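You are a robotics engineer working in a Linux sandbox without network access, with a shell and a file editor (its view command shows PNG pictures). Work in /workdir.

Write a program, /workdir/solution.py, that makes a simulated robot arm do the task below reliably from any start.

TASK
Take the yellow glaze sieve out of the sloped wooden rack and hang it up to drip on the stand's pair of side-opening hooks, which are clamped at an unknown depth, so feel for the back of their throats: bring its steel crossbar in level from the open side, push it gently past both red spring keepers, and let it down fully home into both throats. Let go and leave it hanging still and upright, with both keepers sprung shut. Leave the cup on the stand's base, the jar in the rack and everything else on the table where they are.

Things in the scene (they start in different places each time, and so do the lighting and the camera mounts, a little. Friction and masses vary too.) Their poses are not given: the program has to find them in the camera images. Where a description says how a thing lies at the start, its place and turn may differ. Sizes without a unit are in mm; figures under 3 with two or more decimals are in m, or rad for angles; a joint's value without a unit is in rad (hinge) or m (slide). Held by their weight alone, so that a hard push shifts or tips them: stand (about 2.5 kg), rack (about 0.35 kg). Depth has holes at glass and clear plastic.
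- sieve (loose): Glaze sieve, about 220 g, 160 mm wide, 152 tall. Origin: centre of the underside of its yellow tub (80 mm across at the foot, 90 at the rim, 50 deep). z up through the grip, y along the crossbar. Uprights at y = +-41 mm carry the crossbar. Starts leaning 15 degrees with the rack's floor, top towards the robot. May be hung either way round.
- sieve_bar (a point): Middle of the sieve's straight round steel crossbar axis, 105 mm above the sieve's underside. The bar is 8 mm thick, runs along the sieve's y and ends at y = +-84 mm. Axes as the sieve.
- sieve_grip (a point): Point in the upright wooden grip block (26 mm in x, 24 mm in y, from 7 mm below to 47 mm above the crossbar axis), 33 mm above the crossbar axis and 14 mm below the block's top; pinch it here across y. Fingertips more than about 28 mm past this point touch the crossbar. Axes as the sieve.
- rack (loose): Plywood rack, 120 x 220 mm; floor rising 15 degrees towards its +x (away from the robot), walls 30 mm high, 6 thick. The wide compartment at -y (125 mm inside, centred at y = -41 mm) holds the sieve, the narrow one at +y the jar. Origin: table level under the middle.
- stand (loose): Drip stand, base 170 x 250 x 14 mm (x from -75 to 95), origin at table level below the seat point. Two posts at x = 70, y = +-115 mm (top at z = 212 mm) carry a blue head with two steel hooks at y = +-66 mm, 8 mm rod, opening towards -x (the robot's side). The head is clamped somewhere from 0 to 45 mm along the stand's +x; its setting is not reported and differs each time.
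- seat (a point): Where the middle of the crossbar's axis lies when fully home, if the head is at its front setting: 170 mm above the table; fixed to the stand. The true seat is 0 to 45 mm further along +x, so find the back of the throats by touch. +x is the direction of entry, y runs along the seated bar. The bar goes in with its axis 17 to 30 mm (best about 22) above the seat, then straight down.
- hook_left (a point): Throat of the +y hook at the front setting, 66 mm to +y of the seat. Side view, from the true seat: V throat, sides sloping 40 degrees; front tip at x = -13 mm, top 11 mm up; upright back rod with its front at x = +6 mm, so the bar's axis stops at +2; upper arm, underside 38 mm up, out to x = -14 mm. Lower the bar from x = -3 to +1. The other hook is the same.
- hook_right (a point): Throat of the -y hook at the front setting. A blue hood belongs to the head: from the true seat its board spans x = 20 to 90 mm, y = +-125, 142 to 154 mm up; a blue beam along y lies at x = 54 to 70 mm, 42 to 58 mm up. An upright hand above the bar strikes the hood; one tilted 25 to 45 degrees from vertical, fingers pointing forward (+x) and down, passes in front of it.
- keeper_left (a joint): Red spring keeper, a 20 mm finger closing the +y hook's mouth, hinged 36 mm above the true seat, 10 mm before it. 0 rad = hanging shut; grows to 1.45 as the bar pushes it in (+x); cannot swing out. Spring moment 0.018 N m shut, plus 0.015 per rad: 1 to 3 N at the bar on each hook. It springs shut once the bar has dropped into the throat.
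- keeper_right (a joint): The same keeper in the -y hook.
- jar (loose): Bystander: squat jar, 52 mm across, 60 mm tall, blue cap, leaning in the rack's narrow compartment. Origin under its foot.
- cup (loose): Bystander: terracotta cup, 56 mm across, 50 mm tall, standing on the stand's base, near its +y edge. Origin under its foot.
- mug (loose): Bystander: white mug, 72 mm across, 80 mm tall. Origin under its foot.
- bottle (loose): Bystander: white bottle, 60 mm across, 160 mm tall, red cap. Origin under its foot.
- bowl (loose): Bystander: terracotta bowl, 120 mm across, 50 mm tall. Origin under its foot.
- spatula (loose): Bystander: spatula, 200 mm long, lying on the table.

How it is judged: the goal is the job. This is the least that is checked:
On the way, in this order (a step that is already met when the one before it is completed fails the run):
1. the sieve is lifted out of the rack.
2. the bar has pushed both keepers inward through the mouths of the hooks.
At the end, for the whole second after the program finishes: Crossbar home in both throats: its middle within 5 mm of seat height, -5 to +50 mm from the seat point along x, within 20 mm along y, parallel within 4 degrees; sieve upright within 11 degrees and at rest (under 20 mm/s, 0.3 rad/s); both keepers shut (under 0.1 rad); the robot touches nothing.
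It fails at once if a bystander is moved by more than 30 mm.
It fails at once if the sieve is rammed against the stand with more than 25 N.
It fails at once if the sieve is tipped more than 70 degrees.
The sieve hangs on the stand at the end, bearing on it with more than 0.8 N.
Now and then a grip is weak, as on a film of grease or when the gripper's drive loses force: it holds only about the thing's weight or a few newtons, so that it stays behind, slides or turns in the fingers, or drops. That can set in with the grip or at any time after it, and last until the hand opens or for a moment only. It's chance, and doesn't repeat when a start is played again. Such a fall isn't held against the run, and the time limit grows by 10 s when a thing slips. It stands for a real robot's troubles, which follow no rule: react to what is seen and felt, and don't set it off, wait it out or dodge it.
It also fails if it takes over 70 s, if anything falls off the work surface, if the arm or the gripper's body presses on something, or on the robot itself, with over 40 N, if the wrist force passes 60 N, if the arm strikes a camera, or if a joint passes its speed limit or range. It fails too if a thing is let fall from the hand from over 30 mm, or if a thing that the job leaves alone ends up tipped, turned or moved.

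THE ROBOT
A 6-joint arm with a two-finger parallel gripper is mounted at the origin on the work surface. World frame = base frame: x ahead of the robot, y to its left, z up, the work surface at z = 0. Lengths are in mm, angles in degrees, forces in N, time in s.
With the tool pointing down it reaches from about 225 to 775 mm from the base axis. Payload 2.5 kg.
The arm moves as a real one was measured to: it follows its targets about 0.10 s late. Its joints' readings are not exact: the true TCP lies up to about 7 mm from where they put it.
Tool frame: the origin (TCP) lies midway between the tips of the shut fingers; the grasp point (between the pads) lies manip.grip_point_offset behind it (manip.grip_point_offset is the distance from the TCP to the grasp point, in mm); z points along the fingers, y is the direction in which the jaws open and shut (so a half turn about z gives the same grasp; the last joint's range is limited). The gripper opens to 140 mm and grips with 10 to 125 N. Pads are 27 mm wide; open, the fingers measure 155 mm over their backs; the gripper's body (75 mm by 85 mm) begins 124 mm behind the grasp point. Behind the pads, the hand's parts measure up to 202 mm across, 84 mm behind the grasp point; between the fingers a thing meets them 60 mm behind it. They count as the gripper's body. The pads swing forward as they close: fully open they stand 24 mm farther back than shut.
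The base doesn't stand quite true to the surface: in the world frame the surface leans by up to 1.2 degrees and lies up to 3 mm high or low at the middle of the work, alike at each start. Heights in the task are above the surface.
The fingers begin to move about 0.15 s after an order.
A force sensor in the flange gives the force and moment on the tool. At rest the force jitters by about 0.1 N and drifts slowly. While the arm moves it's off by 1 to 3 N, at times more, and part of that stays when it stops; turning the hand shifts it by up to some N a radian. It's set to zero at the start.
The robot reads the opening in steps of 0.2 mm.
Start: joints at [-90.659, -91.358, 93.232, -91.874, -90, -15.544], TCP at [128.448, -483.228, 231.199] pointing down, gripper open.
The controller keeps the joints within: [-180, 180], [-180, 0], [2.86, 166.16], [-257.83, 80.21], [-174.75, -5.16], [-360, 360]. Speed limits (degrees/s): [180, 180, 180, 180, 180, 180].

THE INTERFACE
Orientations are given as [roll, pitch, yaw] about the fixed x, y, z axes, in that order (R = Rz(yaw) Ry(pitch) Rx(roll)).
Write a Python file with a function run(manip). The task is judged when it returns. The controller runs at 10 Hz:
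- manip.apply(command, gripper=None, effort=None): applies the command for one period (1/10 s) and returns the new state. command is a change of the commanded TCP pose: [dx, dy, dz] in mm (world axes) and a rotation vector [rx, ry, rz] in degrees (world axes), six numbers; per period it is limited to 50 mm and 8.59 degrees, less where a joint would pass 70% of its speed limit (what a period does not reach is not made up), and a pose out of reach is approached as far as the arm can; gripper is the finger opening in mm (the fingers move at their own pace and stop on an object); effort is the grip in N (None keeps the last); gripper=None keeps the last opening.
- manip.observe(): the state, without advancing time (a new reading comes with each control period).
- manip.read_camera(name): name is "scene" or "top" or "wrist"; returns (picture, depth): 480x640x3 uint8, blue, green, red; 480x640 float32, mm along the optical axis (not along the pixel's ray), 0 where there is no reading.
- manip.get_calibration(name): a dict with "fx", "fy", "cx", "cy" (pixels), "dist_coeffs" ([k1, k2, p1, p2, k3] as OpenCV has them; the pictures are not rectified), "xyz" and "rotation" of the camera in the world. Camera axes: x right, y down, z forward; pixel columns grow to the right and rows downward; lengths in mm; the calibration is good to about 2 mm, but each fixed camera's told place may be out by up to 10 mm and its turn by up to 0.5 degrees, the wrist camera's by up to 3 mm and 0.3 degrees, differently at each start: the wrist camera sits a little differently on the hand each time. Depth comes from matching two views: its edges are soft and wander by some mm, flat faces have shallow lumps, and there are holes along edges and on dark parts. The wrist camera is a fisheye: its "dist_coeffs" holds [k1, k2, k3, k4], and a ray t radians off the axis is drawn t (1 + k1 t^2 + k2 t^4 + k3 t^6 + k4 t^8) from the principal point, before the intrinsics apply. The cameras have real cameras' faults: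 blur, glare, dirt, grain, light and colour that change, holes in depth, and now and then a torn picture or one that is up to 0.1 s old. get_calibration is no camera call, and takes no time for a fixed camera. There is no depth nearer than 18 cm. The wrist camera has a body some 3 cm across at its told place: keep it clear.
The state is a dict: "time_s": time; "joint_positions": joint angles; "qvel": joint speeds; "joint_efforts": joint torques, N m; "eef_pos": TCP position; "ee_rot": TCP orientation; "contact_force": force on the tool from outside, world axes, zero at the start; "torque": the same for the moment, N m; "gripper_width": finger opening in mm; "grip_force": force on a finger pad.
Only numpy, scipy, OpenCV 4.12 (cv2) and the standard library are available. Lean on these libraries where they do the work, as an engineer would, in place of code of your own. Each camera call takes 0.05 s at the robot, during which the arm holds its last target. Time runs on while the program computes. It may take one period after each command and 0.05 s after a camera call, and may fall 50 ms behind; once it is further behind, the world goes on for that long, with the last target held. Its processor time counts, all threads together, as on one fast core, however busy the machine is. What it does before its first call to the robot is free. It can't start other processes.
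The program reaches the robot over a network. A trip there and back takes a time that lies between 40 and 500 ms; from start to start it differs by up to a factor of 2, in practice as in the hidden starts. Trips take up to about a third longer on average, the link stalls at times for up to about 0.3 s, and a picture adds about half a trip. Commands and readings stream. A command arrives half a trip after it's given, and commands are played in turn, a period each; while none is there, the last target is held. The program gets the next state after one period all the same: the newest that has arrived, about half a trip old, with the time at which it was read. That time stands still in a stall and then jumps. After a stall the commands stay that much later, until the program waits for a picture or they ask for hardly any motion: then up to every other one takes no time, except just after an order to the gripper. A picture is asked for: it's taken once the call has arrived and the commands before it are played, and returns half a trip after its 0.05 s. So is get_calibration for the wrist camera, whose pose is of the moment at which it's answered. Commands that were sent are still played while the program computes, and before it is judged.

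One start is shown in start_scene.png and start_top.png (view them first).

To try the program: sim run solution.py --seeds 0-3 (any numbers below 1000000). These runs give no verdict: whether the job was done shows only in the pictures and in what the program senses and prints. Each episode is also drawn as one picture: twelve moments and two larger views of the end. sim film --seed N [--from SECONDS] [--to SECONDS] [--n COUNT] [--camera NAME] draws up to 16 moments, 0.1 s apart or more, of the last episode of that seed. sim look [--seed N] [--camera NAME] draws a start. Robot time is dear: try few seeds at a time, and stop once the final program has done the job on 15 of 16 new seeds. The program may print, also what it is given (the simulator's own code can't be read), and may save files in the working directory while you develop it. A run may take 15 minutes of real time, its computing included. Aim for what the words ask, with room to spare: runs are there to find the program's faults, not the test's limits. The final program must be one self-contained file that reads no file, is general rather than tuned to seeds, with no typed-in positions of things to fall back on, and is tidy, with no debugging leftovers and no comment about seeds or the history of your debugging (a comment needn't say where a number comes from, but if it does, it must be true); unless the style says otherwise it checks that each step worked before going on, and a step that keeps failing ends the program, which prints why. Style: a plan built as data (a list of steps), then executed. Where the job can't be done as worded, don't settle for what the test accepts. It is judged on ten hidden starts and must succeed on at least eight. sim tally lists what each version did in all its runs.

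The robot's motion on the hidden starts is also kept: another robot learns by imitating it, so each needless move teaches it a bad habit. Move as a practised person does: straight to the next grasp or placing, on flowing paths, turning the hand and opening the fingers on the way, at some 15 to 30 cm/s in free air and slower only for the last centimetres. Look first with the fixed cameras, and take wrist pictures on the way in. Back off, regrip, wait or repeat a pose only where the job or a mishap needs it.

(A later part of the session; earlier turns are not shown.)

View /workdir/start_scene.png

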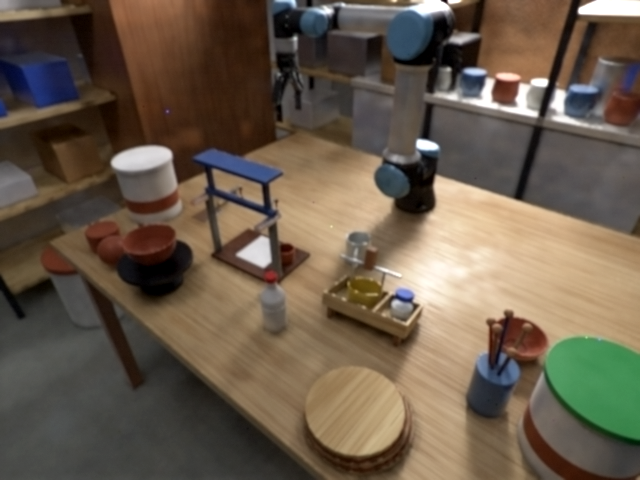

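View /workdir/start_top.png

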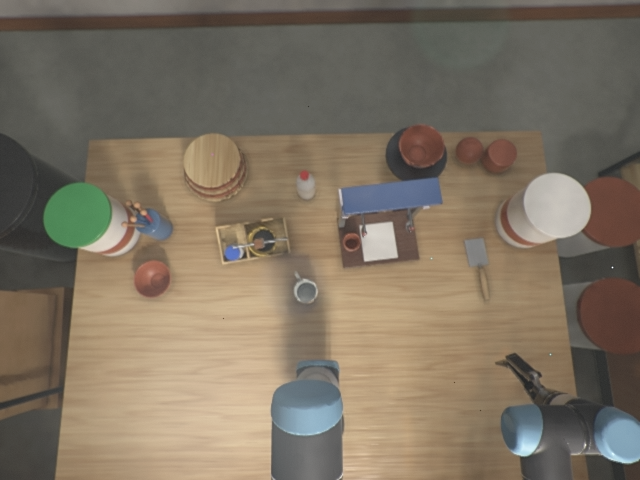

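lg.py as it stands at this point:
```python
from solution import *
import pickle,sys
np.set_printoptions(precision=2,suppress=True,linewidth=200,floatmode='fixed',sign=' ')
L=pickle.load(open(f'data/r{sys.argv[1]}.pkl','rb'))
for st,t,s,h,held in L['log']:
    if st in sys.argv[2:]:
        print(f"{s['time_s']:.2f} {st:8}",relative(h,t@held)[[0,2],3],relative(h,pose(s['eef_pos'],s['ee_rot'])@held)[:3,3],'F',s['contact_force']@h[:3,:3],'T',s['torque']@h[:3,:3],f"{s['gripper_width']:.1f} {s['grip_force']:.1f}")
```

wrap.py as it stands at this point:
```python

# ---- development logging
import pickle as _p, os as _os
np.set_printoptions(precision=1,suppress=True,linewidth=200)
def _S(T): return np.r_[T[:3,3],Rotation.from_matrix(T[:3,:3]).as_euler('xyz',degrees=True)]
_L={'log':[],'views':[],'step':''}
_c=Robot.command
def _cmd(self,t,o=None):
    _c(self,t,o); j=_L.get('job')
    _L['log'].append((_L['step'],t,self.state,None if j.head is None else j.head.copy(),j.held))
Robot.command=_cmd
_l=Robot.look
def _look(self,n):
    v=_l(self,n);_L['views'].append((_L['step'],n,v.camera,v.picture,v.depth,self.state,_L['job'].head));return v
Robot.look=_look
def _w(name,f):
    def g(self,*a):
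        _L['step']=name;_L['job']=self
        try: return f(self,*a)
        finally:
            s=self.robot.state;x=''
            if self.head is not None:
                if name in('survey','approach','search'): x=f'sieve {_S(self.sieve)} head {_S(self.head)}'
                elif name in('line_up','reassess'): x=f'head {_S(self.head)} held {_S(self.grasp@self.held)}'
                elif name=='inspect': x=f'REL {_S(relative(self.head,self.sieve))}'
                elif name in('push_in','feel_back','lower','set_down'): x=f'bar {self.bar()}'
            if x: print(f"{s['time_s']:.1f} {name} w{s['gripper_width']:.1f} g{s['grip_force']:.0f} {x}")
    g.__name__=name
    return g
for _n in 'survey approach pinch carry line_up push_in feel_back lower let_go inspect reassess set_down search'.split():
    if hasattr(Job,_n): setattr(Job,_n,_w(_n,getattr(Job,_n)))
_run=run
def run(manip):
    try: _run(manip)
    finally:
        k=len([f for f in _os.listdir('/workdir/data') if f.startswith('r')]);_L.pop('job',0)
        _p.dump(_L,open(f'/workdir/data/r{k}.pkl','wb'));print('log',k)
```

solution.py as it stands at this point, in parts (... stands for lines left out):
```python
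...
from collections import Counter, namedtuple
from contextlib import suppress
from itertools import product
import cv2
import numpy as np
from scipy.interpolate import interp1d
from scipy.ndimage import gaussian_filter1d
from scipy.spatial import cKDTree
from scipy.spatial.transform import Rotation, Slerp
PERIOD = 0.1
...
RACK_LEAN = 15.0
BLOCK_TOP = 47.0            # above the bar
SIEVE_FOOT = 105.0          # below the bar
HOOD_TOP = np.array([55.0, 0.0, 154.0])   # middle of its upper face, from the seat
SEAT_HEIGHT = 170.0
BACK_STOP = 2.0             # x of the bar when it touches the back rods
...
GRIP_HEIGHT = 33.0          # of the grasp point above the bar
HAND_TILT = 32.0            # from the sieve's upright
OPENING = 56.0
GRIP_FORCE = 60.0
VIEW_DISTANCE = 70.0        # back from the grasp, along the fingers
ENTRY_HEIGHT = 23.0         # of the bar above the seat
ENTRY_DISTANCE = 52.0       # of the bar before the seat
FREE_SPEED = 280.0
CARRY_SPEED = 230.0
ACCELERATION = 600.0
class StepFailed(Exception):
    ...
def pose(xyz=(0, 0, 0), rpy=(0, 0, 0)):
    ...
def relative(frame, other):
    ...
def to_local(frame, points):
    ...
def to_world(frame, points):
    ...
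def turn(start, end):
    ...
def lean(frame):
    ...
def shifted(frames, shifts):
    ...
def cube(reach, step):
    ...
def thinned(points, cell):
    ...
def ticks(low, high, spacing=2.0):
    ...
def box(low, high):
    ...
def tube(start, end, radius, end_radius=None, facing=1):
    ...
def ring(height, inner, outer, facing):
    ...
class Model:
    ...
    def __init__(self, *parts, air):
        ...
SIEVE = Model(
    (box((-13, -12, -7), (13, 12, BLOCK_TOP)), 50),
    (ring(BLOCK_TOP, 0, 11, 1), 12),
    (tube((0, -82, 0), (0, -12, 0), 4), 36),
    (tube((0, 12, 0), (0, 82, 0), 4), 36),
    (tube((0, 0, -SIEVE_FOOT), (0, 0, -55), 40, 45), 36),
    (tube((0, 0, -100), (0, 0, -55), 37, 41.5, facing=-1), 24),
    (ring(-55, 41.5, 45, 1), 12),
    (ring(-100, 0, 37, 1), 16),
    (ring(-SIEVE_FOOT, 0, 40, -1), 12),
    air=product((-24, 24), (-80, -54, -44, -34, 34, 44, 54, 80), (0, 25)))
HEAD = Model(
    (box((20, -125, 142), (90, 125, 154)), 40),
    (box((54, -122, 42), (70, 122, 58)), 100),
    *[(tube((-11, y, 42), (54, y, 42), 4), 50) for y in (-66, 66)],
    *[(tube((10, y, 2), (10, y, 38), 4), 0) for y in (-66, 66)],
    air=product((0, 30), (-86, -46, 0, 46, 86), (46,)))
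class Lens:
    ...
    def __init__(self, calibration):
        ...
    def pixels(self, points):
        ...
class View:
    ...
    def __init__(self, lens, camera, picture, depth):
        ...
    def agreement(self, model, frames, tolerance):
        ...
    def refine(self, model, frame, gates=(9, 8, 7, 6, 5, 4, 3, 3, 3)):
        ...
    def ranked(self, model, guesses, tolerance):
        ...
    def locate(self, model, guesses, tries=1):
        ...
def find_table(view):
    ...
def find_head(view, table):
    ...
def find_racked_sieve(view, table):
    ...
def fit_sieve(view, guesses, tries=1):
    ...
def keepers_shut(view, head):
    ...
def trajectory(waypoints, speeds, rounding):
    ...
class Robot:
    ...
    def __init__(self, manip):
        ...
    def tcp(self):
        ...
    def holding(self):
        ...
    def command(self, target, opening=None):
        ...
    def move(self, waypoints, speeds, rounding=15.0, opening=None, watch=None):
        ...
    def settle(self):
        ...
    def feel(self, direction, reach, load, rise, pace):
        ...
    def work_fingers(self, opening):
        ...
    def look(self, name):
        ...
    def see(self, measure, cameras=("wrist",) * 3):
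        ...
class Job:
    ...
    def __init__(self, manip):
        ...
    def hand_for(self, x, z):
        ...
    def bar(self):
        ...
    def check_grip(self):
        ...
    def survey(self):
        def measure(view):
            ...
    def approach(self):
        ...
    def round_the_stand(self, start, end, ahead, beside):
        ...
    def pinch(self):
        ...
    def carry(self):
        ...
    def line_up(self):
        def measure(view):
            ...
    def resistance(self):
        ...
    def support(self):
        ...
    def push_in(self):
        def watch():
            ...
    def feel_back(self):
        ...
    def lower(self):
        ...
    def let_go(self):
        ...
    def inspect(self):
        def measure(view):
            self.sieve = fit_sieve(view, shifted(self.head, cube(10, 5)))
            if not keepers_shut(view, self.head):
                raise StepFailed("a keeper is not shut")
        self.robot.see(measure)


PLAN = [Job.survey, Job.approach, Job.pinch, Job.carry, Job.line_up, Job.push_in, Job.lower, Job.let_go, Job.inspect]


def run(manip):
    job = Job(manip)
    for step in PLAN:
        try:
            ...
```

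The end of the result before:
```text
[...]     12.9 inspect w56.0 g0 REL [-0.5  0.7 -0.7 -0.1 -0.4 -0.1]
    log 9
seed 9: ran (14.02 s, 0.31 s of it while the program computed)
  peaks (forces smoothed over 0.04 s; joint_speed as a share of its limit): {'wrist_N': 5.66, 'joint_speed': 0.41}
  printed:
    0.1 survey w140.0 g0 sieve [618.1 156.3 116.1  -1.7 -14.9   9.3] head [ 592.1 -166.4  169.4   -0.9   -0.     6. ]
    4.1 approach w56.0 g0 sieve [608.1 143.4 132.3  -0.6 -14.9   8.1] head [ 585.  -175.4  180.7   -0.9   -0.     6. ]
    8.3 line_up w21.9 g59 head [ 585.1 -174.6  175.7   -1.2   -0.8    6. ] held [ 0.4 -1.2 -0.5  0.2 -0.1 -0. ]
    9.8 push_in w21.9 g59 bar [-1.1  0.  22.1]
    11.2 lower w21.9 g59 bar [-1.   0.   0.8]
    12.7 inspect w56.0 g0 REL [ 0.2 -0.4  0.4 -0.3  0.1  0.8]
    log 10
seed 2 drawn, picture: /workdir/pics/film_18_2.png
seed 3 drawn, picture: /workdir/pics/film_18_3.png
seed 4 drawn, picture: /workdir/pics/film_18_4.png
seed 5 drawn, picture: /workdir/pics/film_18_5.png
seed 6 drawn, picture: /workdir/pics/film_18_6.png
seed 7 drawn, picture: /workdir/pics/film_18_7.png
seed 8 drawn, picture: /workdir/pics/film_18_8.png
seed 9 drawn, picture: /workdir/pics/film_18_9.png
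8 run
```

```bash
cd /workdir; cat > t3.py <<'E'
exec(open('t1.py').read().split('for f in')[0].replace('part1','solution'))
d0=pickle.load(open('data/p0.pkl','rb'));LENS={n:Lens(d0[n][1]) for n in('top','scene','wrist')}
def VV(e): return View(LENS[e[1]],*e[2:5])
def LL(k): return pickle.load(open(f'data/r{k}.pkl','rb'))
if __name__=='__main__':
  A=[]
  for k in range(3,11):
    L=LL(k);row=[]
    f=[(s,h,held) for st,t,s,h,held in L['log'] if st=='feel_back']
    print(k,np.array([s['torque']@h[:3,1] for s,h,_ in f]),[relative(h,pose(s['eef_pos'],s['ee_rot'])@held)[0,3].round(1) for s,h,held in f][-1])
    e=[e for e in L['views'] if e[0]=='inspect'][0];v=VV(e);h=e[6]
    P=to_local(h,v.points);print('   ',[np.all(abs(P-(-11,y,24))<(4.5,6,6),axis=1).sum() for y in(66,-66)])
    for y in(66,-66):
        (r,c),_=v.lens.pixels(to_local(v.camera,to_world(h,[(-12,y,z) for z in(18,22,26)])))
        im=cv2.resize(v.picture[r[0]-22:r[0]+18,c[0]-16:c[0]+16],None,fx=7,fy=7,interpolation=0)
        for a,b in zip(r,c):cv2.circle(im,((b-c[0]+16)*7+3,(a-r[0]+22)*7+3),1,(0,255,0),-1)
        row.append(im)
    A.append(np.vstack(row))
  cv2.imwrite('a.png',np.hstack(A))
E
python3 t3.py
```

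View /workdir/a.png

```text
Traceback (most recent call last):
  File "/workdir/t3.py", line 10, in <module>
    print(k,np.array([s['torque']@h[:3,1] for s,h,_ in f]),[relative(h,pose(s['eef_pos'],s['ee_rot'])@held)[0,3].round(1) for s,h,held in f][-1])
                                                           ~~~~~~~~~~~~~~~~~~~~~~~~~~~~~~~~~~~~~~~~~~~~~~~~~~~~~~~~~~~~~~~~~~~~~~~~~~~~~~~~~^^^^
IndexError: list index out of range
```

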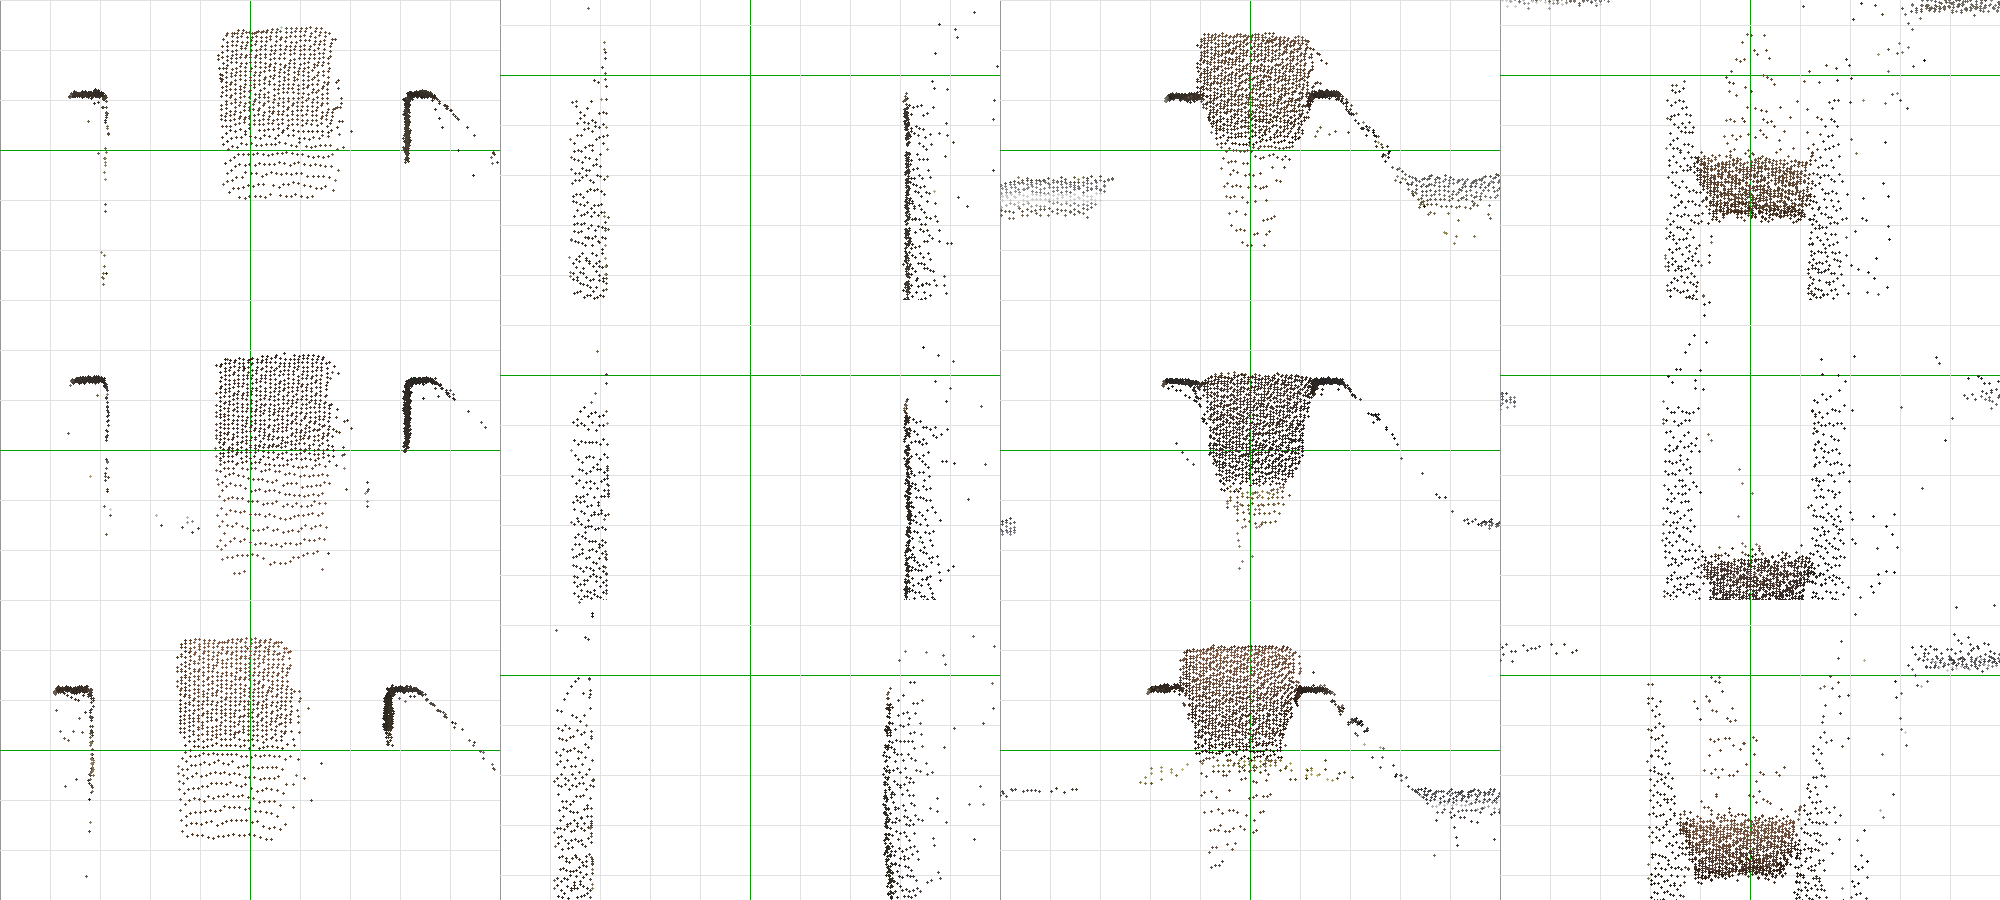

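```bash
cd /workdir; sed -i '/print(k,np.array/d' t3.py; python3 t3.py; python3 lg.py 6 push_in lower | tail -22
```

View /workdir/a.png

```text
    [np.int64(9), np.int64(4)]
    [np.int64(6), np.int64(6)]
    [np.int64(10), np.int64(6)]
    [np.int64(1), np.int64(2)]
    [np.int64(6), np.int64(3)]
    [np.int64(6), np.int64(3)]
    [np.int64(7), np.int64(3)]
    [np.int64(10), np.int64(9)]
9.82 push_in  [-16.34  23.00] [-23.58   0.12  22.59] F [-4.67 -2.97 -5.82] T [-0.24  1.75  0.14] 22.1 58.8
9.92 push_in  [-13.86  23.00] [-19.81   0.16  22.51] F [-4.37 -3.36 -5.75] T [-0.29  1.80  0.11] 22.1 58.8
10.02 push_in  [-11.38  23.00] [-17.16   0.14  22.55] F [-4.31 -3.87 -5.58] T [-0.31  1.81  0.10] 22.1 58.8
10.12 push_in  [-8.90 23.00] [-14.84   0.08  22.42] F [-7.17 -2.77 -5.90] T [-0.22  2.71  0.16] 22.1 59.0
10.21 push_in  [-6.42 23.00] [-12.65   0.07  22.32] F [-8.29 -3.27 -5.40] T [-0.22  2.93  0.15] 22.1 59.0
10.31 push_in  [-3.94 23.00] [-10.26   0.07  22.20] F [-8.27 -3.59 -6.24] T [-0.29  3.13  0.10] 22.1 59.0
10.41 push_in  [-1.46 23.00] [-7.85  0.09 22.07] F [-9.16 -3.27 -6.94] T [-0.28  3.34  0.13] 22.1 59.0
10.51 push_in  [  0.50  23.00] [-5.41  0.08 22.00] F [-8.90 -2.42 -7.90] T [-0.22  3.39  0.14] 22.1 58.9
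10.61 push_in  [  0.50  23.00] [-2.98  0.11 21.93] F [-8.61 -3.39 -8.27] T [-0.30  3.36  0.14] 22.1 58.9
10.72 lower    [-0.83 21.42] [-0.84  0.12 21.96] F [-7.26 -3.86 -8.08] T [-0.32  3.20  0.11] 22.1 58.9
10.82 lower    [-1.00 17.54] [-0.35  0.11 21.84] F [-7.62 -3.36 -7.24] T [-0.23  3.13  0.15] 22.1 58.8
10.92 lower    [-1.00 13.57] [-1.10  0.08 20.59] F [-8.16 -3.64 -6.40] T [-0.28  3.09  0.13] 22.1 58.8
11.01 lower    [-1.00  9.60] [-1.48  0.10 17.74] F [-7.18 -3.58 -7.18] T [-0.30  2.90  0.12] 22.1 58.8
11.11 lower    [-1.00  5.64] [-1.52  0.13 13.94] F [-5.64 -2.87 -8.32] T [-0.26  2.68  0.13] 22.1 58.7
11.21 lower    [-1.00  3.00] [-1.25  0.10 10.36] F [-3.94 -3.85 -5.22] T [-0.29  1.77  0.09] 22.1 58.9
11.32 lower    [-1.00  3.00] [-1.24  0.09  6.21] F [-3.95 -3.07 -5.85] T [-0.27  1.82  0.10] 22.1 58.9
11.41 lower    [-1.00  2.55] [-1.28  0.13  3.54] F [-4.51 -2.83 -5.93] T [-0.25  1.88  0.12] 22.1 58.9
11.52 lower    [-1.00  2.10] [-1.28  0.10  2.58] F [-4.69 -3.22 -5.31] T [-0.26  1.83  0.13] 22.1 58.9
11.61 lower    [-1.00  1.65] [-1.25  0.11  2.26] F [-4.34 -2.79 -5.01] T [-0.23  1.82  0.12] 22.1 58.9
11.72 lower    [-1.00  1.20] [-1.24  0.10  1.78] F [-4.92 -3.25 -4.80] T [-0.24  1.85  0.13] 22.1 58.9
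11.81 lower    [-1.00  0.75] [-1.24  0.11  1.37] F [-5.39 -3.59 -5.33] T [-0.25  1.81  0.14] 22.1 58.9
11.91 lower    [-1.00  0.30] [-1.11  0.09  1.10] F [-4.55 -3.61 -4.34] T [-0.21  1.47  0.12] 22.1 58.9
```

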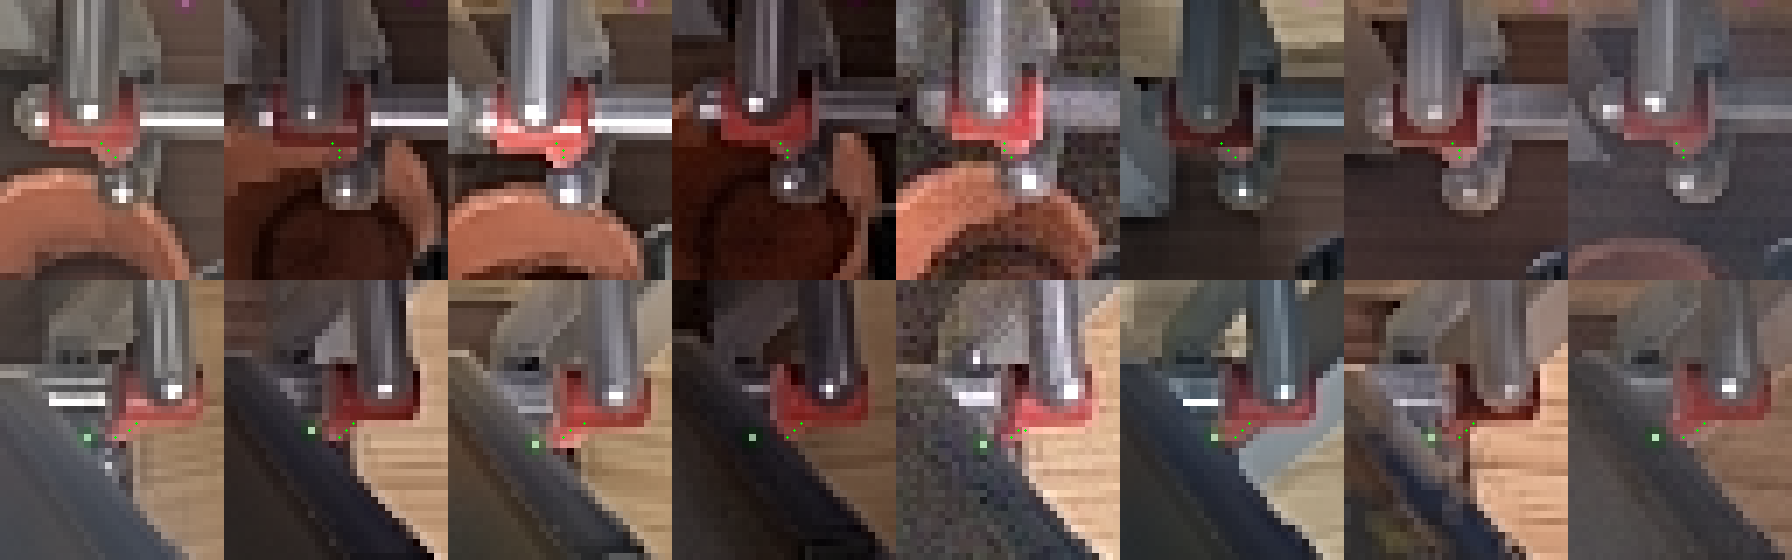

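```bash
cd /workdir; sed -i 's/Job.push_in, Job.lower/Job.push_in, Job.feel_back, Job.lower/' solution.py
cat > fault.py <<'E'

# ---- injected faults (development only)
class _Faulty:
    def __init__(s,m): s.m=m;s.n=0;s.on=False;s.done=False;s.k=0
    def __getattr__(s,a): return getattr(s.m,a)
    def apply(s,c,g=None,e=None):
        kind,step,at,dur=FAULT
        if _L['step']==step and not s.done:
            s.n+=1
            if s.n==at: s.on=s.done=True;print('INJECT',FAULT)
        if s.on and g is not None and g>30: s.on=False
        if s.on:
            s.k+=1
            if s.k>dur: s.on=False;g,e=0,GRIP_FORCE
            elif kind=='weak': g,e=0,10
            else: g=kind
        return s.m.apply(c,g,e)
_run2=run
def run(manip): _run2(_Faulty(manip))
E
cat > f.sh <<'E'
(cat solution.py wrap.py fault.py; echo "FAULT=$2") > devf.py; sim run devf.py --seeds $1
E
sh f.sh 3-4 "(27,'carry',14,4)"; sh f.sh 7 "('weak','carry',14,999)"
```

```text
seed 3: ran (9.75 s, 0.21 s of it while the program computed)
  peaks (forces smoothed over 0.04 s; joint_speed as a share of its limit): {'wrist_N': 3.12, 'joint_speed': 0.32}
  printed:
    0.1 survey w140.0 g0 sieve [501.  199.6 124.4  -1.2 -14.9   0.3] head [ 577.9 -218.1  177.5   -1.2    0.1    1.8]
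    3.9 approach w56.0 g0 sieve [501.8 210.7 130.3   0.  -15.3  -0.6] head [ 578.4 -210.3  181.6   -1.2    0.1    1.8]
    INJECT (27, 'carry', 14, 4)
    FAILED carry the sieve is not between the fingers
    log 12
seed 4: ran (9.17 s, 0.26 s of it while the program computed)
  peaks (forces smoothed over 0.04 s; joint_speed as a share of its limit): {'wrist_N': 2.8, 'joint_speed': 0.24}
  printed:
    0.2 survey w140.0 g0 sieve [ 536.  -276.4  112.    -0.7  -14.9    6.2] head [541.2 261.  153.6  -0.7   0.2  10.8]
    2.7 approach w56.0 g0 sieve [ 544.2 -285.2  133.2   -1.3  -14.6   10.4] head [547.  254.8 168.4  -0.7   0.2  10.8]
    INJECT (27, 'carry', 14, 4)
    FAILED carry the sieve is not between the fingers
    log 11
seed 3 drawn, picture: /workdir/pics/film_20_3.png
seed 4 drawn, picture: /workdir/pics/film_20_4.png
2 run
seed 7: ran (15.33 s, 0.33 s of it while the program computed)
  peaks (forces smoothed over 0.04 s; joint_speed as a share of its limit): {'wrist_N': 6.69, 'joint_speed': 0.3}
  printed:
    0.2 survey w140.0 g0 sieve [594.1 227.2 113.4  -1.8 -15.2   9.4] head [ 576.5 -166.5  171.2   -0.9   -0.5   -5.5]
    4.2 approach w56.0 g0 sieve [594.1 227.  129.6  -0.5 -14.6   9.7] head [ 576.5 -166.6  182.6   -0.9   -0.5   -5.5]
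    INJECT ('weak', 'carry', 14, 999)
    8.7 line_up w21.9 g59 head [ 578.  -169.8  175.5   -1.2   -0.5   -6.7] held [-0.1  0.5 -0.4 -0.4 -0.1  0. ]
    10.2 push_in w21.9 g59 bar [-1.8  0.1 21.9]
    11.3 feel_back w21.9 g59 bar [ 2.   0.1 21.9]
    12.2 lower w21.9 g59 bar [-1.2  0.1  9. ]
    13.9 inspect w56.0 g0 REL [-0.4  0.4 -0.1  0.3  0.4  0.6]
    log 13
seed 7 drawn, picture: /workdir/pics/film_21_7.png
1 run
```

```bash
cd /workdir; python3 lg.py 13 feel_back lower; python3 lg.py 11 carry | tail -16; cat > t4.py <<'E'
from t3 import *
A=[]
for k in (11,12):
    A.append(np.hstack([e[3] for e in LL(k)['views'][-3:]]))
cv2.imwrite('a.png',np.vstack(A))
E
python3 t4.py
```

View /workdir/a.png

```text
10.35 feel_back [  0.80  23.00] [-0.36  0.12 21.90] F [-7.38  1.15 -6.05] T [ 0.02  2.89  0.08] 21.9 58.6
10.45 feel_back [  1.10  23.00] [-0.06  0.14 21.88] F [-7.62  1.42 -5.71] T [ 0.04  2.90  0.09] 21.9 58.6
10.55 feel_back [  1.40  23.00] [  0.24   0.13  21.92] F [-7.59  1.34 -5.84] T [ 0.04  2.89  0.09] 21.9 58.6
10.65 feel_back [  1.70  23.00] [  0.54   0.15  21.91] F [-7.41  1.43 -5.77] T [ 0.04  2.87  0.09] 21.9 58.6
10.75 feel_back [  2.00  23.00] [  0.84   0.13  21.90] F [-7.56  1.14 -5.89] T [ 0.03  2.86  0.08] 21.9 58.6
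10.85 feel_back [  2.30  23.00] [  1.13   0.14  21.90] F [-7.41  1.48 -5.62] T [ 0.03  2.84  0.09] 21.9 58.6
10.95 feel_back [  2.60  23.00] [  1.45   0.11  21.93] F [-7.06  1.57 -5.68] T [ 0.03  2.81  0.09] 21.9 58.6
11.04 feel_back [  2.90  23.00] [  1.72   0.09  21.91] F [-7.22  1.85 -5.95] T [ 0.04  2.82  0.09] 21.9 58.6
11.13 feel_back [  3.20  23.00] [  2.01   0.13  21.95] F [-6.93  1.56 -5.94] T [ 0.03  2.79  0.10] 21.9 58.6
11.24 feel_back [  3.50  23.00] [  2.32   0.12  21.91] F [-7.13  1.39 -5.76] T [ 0.04  2.89  0.09] 21.9 58.6
11.35 feel_back [  3.80  23.00] [  2.57   0.10  21.86] F [-8.33  1.03 -5.50] T [ 0.04  3.26  0.09] 21.9 58.6
11.37 lower    [  1.13  22.50] [  2.03   0.09  21.85] F [-8.37  1.02 -5.62] T [ 0.05  3.29  0.09] 21.9 58.6
11.37 lower    [-0.90 21.03] [  2.03   0.09  21.85] F [-8.37  1.02 -5.62] T [ 0.05  3.29  0.09] 21.9 58.6
11.64 lower    [-1.00 17.22] [  2.47   0.13  21.82] F [-7.82  0.88 -5.46] T [ 0.09  3.34  0.11] 21.9 58.6
11.75 lower    [-1.00 13.33] [  2.05   0.06  21.72] F [-6.93  0.39 -5.57] T [-0.03  3.06  0.06] 21.9 58.6
11.85 lower    [-1.00  9.45] [  0.46   0.13  21.21] F [-5.73  1.24 -6.82] T [ 0.04  2.57  0.08] 21.9 58.4
11.93 lower    [-1.00  5.56] [-0.87  0.13 20.13] F [-7.02  0.92 -4.93] T [ 0.05  2.76  0.08] 21.9 58.5
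12.05 lower    [-1.00  3.00] [-1.45  0.08 16.27] F [-6.53  1.22 -4.60] T [ 0.04  2.45  0.07] 21.9 58.5
12.14 lower    [-1.00  3.00] [-1.52  0.14 12.68] F [-4.95  1.46 -6.31] T [ 0.03  2.07  0.07] 21.9 58.4
12.25 lower    [-1.00  2.55] [-1.19  0.06  8.99] F [-3.42  1.20 -2.33] T [ 0.05  1.45  0.06] 21.9 58.5
5.76 carry    [-105.78   46.26] [-113.51 -434.67   49.51] F [ 4.17 -2.37 -1.32] T [-0.01  1.67 -0.02] 22.1 59.1
5.86 carry    [-102.63   44.88] [-110.35 -412.38   48.10] F [ 3.89 -2.94 -1.44] T [-0.02  1.60 -0.01] 22.1 59.1
5.97 carry    [-99.48  43.50] [-106.94 -388.25   46.55] F [ 4.37 -2.68 -2.12] T [-0.01  1.60 -0.01] 22.1 59.1
6.05 carry    [-96.33  42.12] [-104.22 -369.75   45.59] F [ 4.66 -2.48  0.06] T [-0.02  1.14 -0.01] 26.9 0.0
6.17 carry    [-93.18  40.74] [-100.55 -343.73   43.95] F [ 3.86 -1.89 -0.73] T [ 0.07  1.23  0.07] 26.9 0.2
6.26 carry    [-90.03  39.37] [ -97.65 -323.38   42.73] F [ 3.44 -2.32  0.73] T [-0.02  1.13 -0.01] 26.9 0.0
6.36 carry    [-86.88  38.00] [ -94.51 -301.13   41.33] F [ 2.57 -2.29  0.62] T [-0.03  1.12 -0.01] 26.9 0.0
6.47 carry    [-83.73  36.63] [ -91.11 -277.03   39.87] F [ 3.07 -2.98 -0.74] T [-0.02  1.11 -0.00] 4.6 0.0
6.57 carry    [-83.73  36.63] [ -87.97 -254.78   38.47] F [ 4.67 -1.39  0.85] T [-0.01  1.05  0.00] 0.0 0.0
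6.66 carry    [-83.73  36.63] [ -85.15 -234.65   37.20] F [ 4.38  0.60  0.65] T [ 0.30  0.99  0.24] 0.0 0.0
6.77 carry    [-83.73  36.63] [ -83.81 -224.46   36.86] F [ 4.64 -1.22  0.43] T [ 0.08  1.01  0.08] 0.0 0.0
6.87 carry    [-83.73  36.63] [ -83.72 -223.59   36.71] F [ 4.53 -2.22  0.56] T [-0.01  1.03  0.01] 0.0 0.0
6.96 carry    [-83.73  36.63] [ -83.73 -223.61   36.63] F [ 4.43 -2.41  0.71] T [-0.02  1.03 -0.01] 0.0 0.0
7.06 carry    [-83.73  36.63] [ -83.73 -223.63   36.64] F [ 4.51 -2.36  0.78] T [-0.03  1.03 -0.00] 0.0 0.0
7.16 carry    [-83.73  36.63] [ -83.73 -223.68   36.65] F [ 4.60 -2.38  0.80] T [-0.03  1.03 -0.00] 0.0 0.0
7.26 carry    [-83.73  36.63] [ -83.73 -223.66   36.65] F [ 4.67 -2.38  0.86] T [-0.02  1.03  0.00] 0.0 0.0
```

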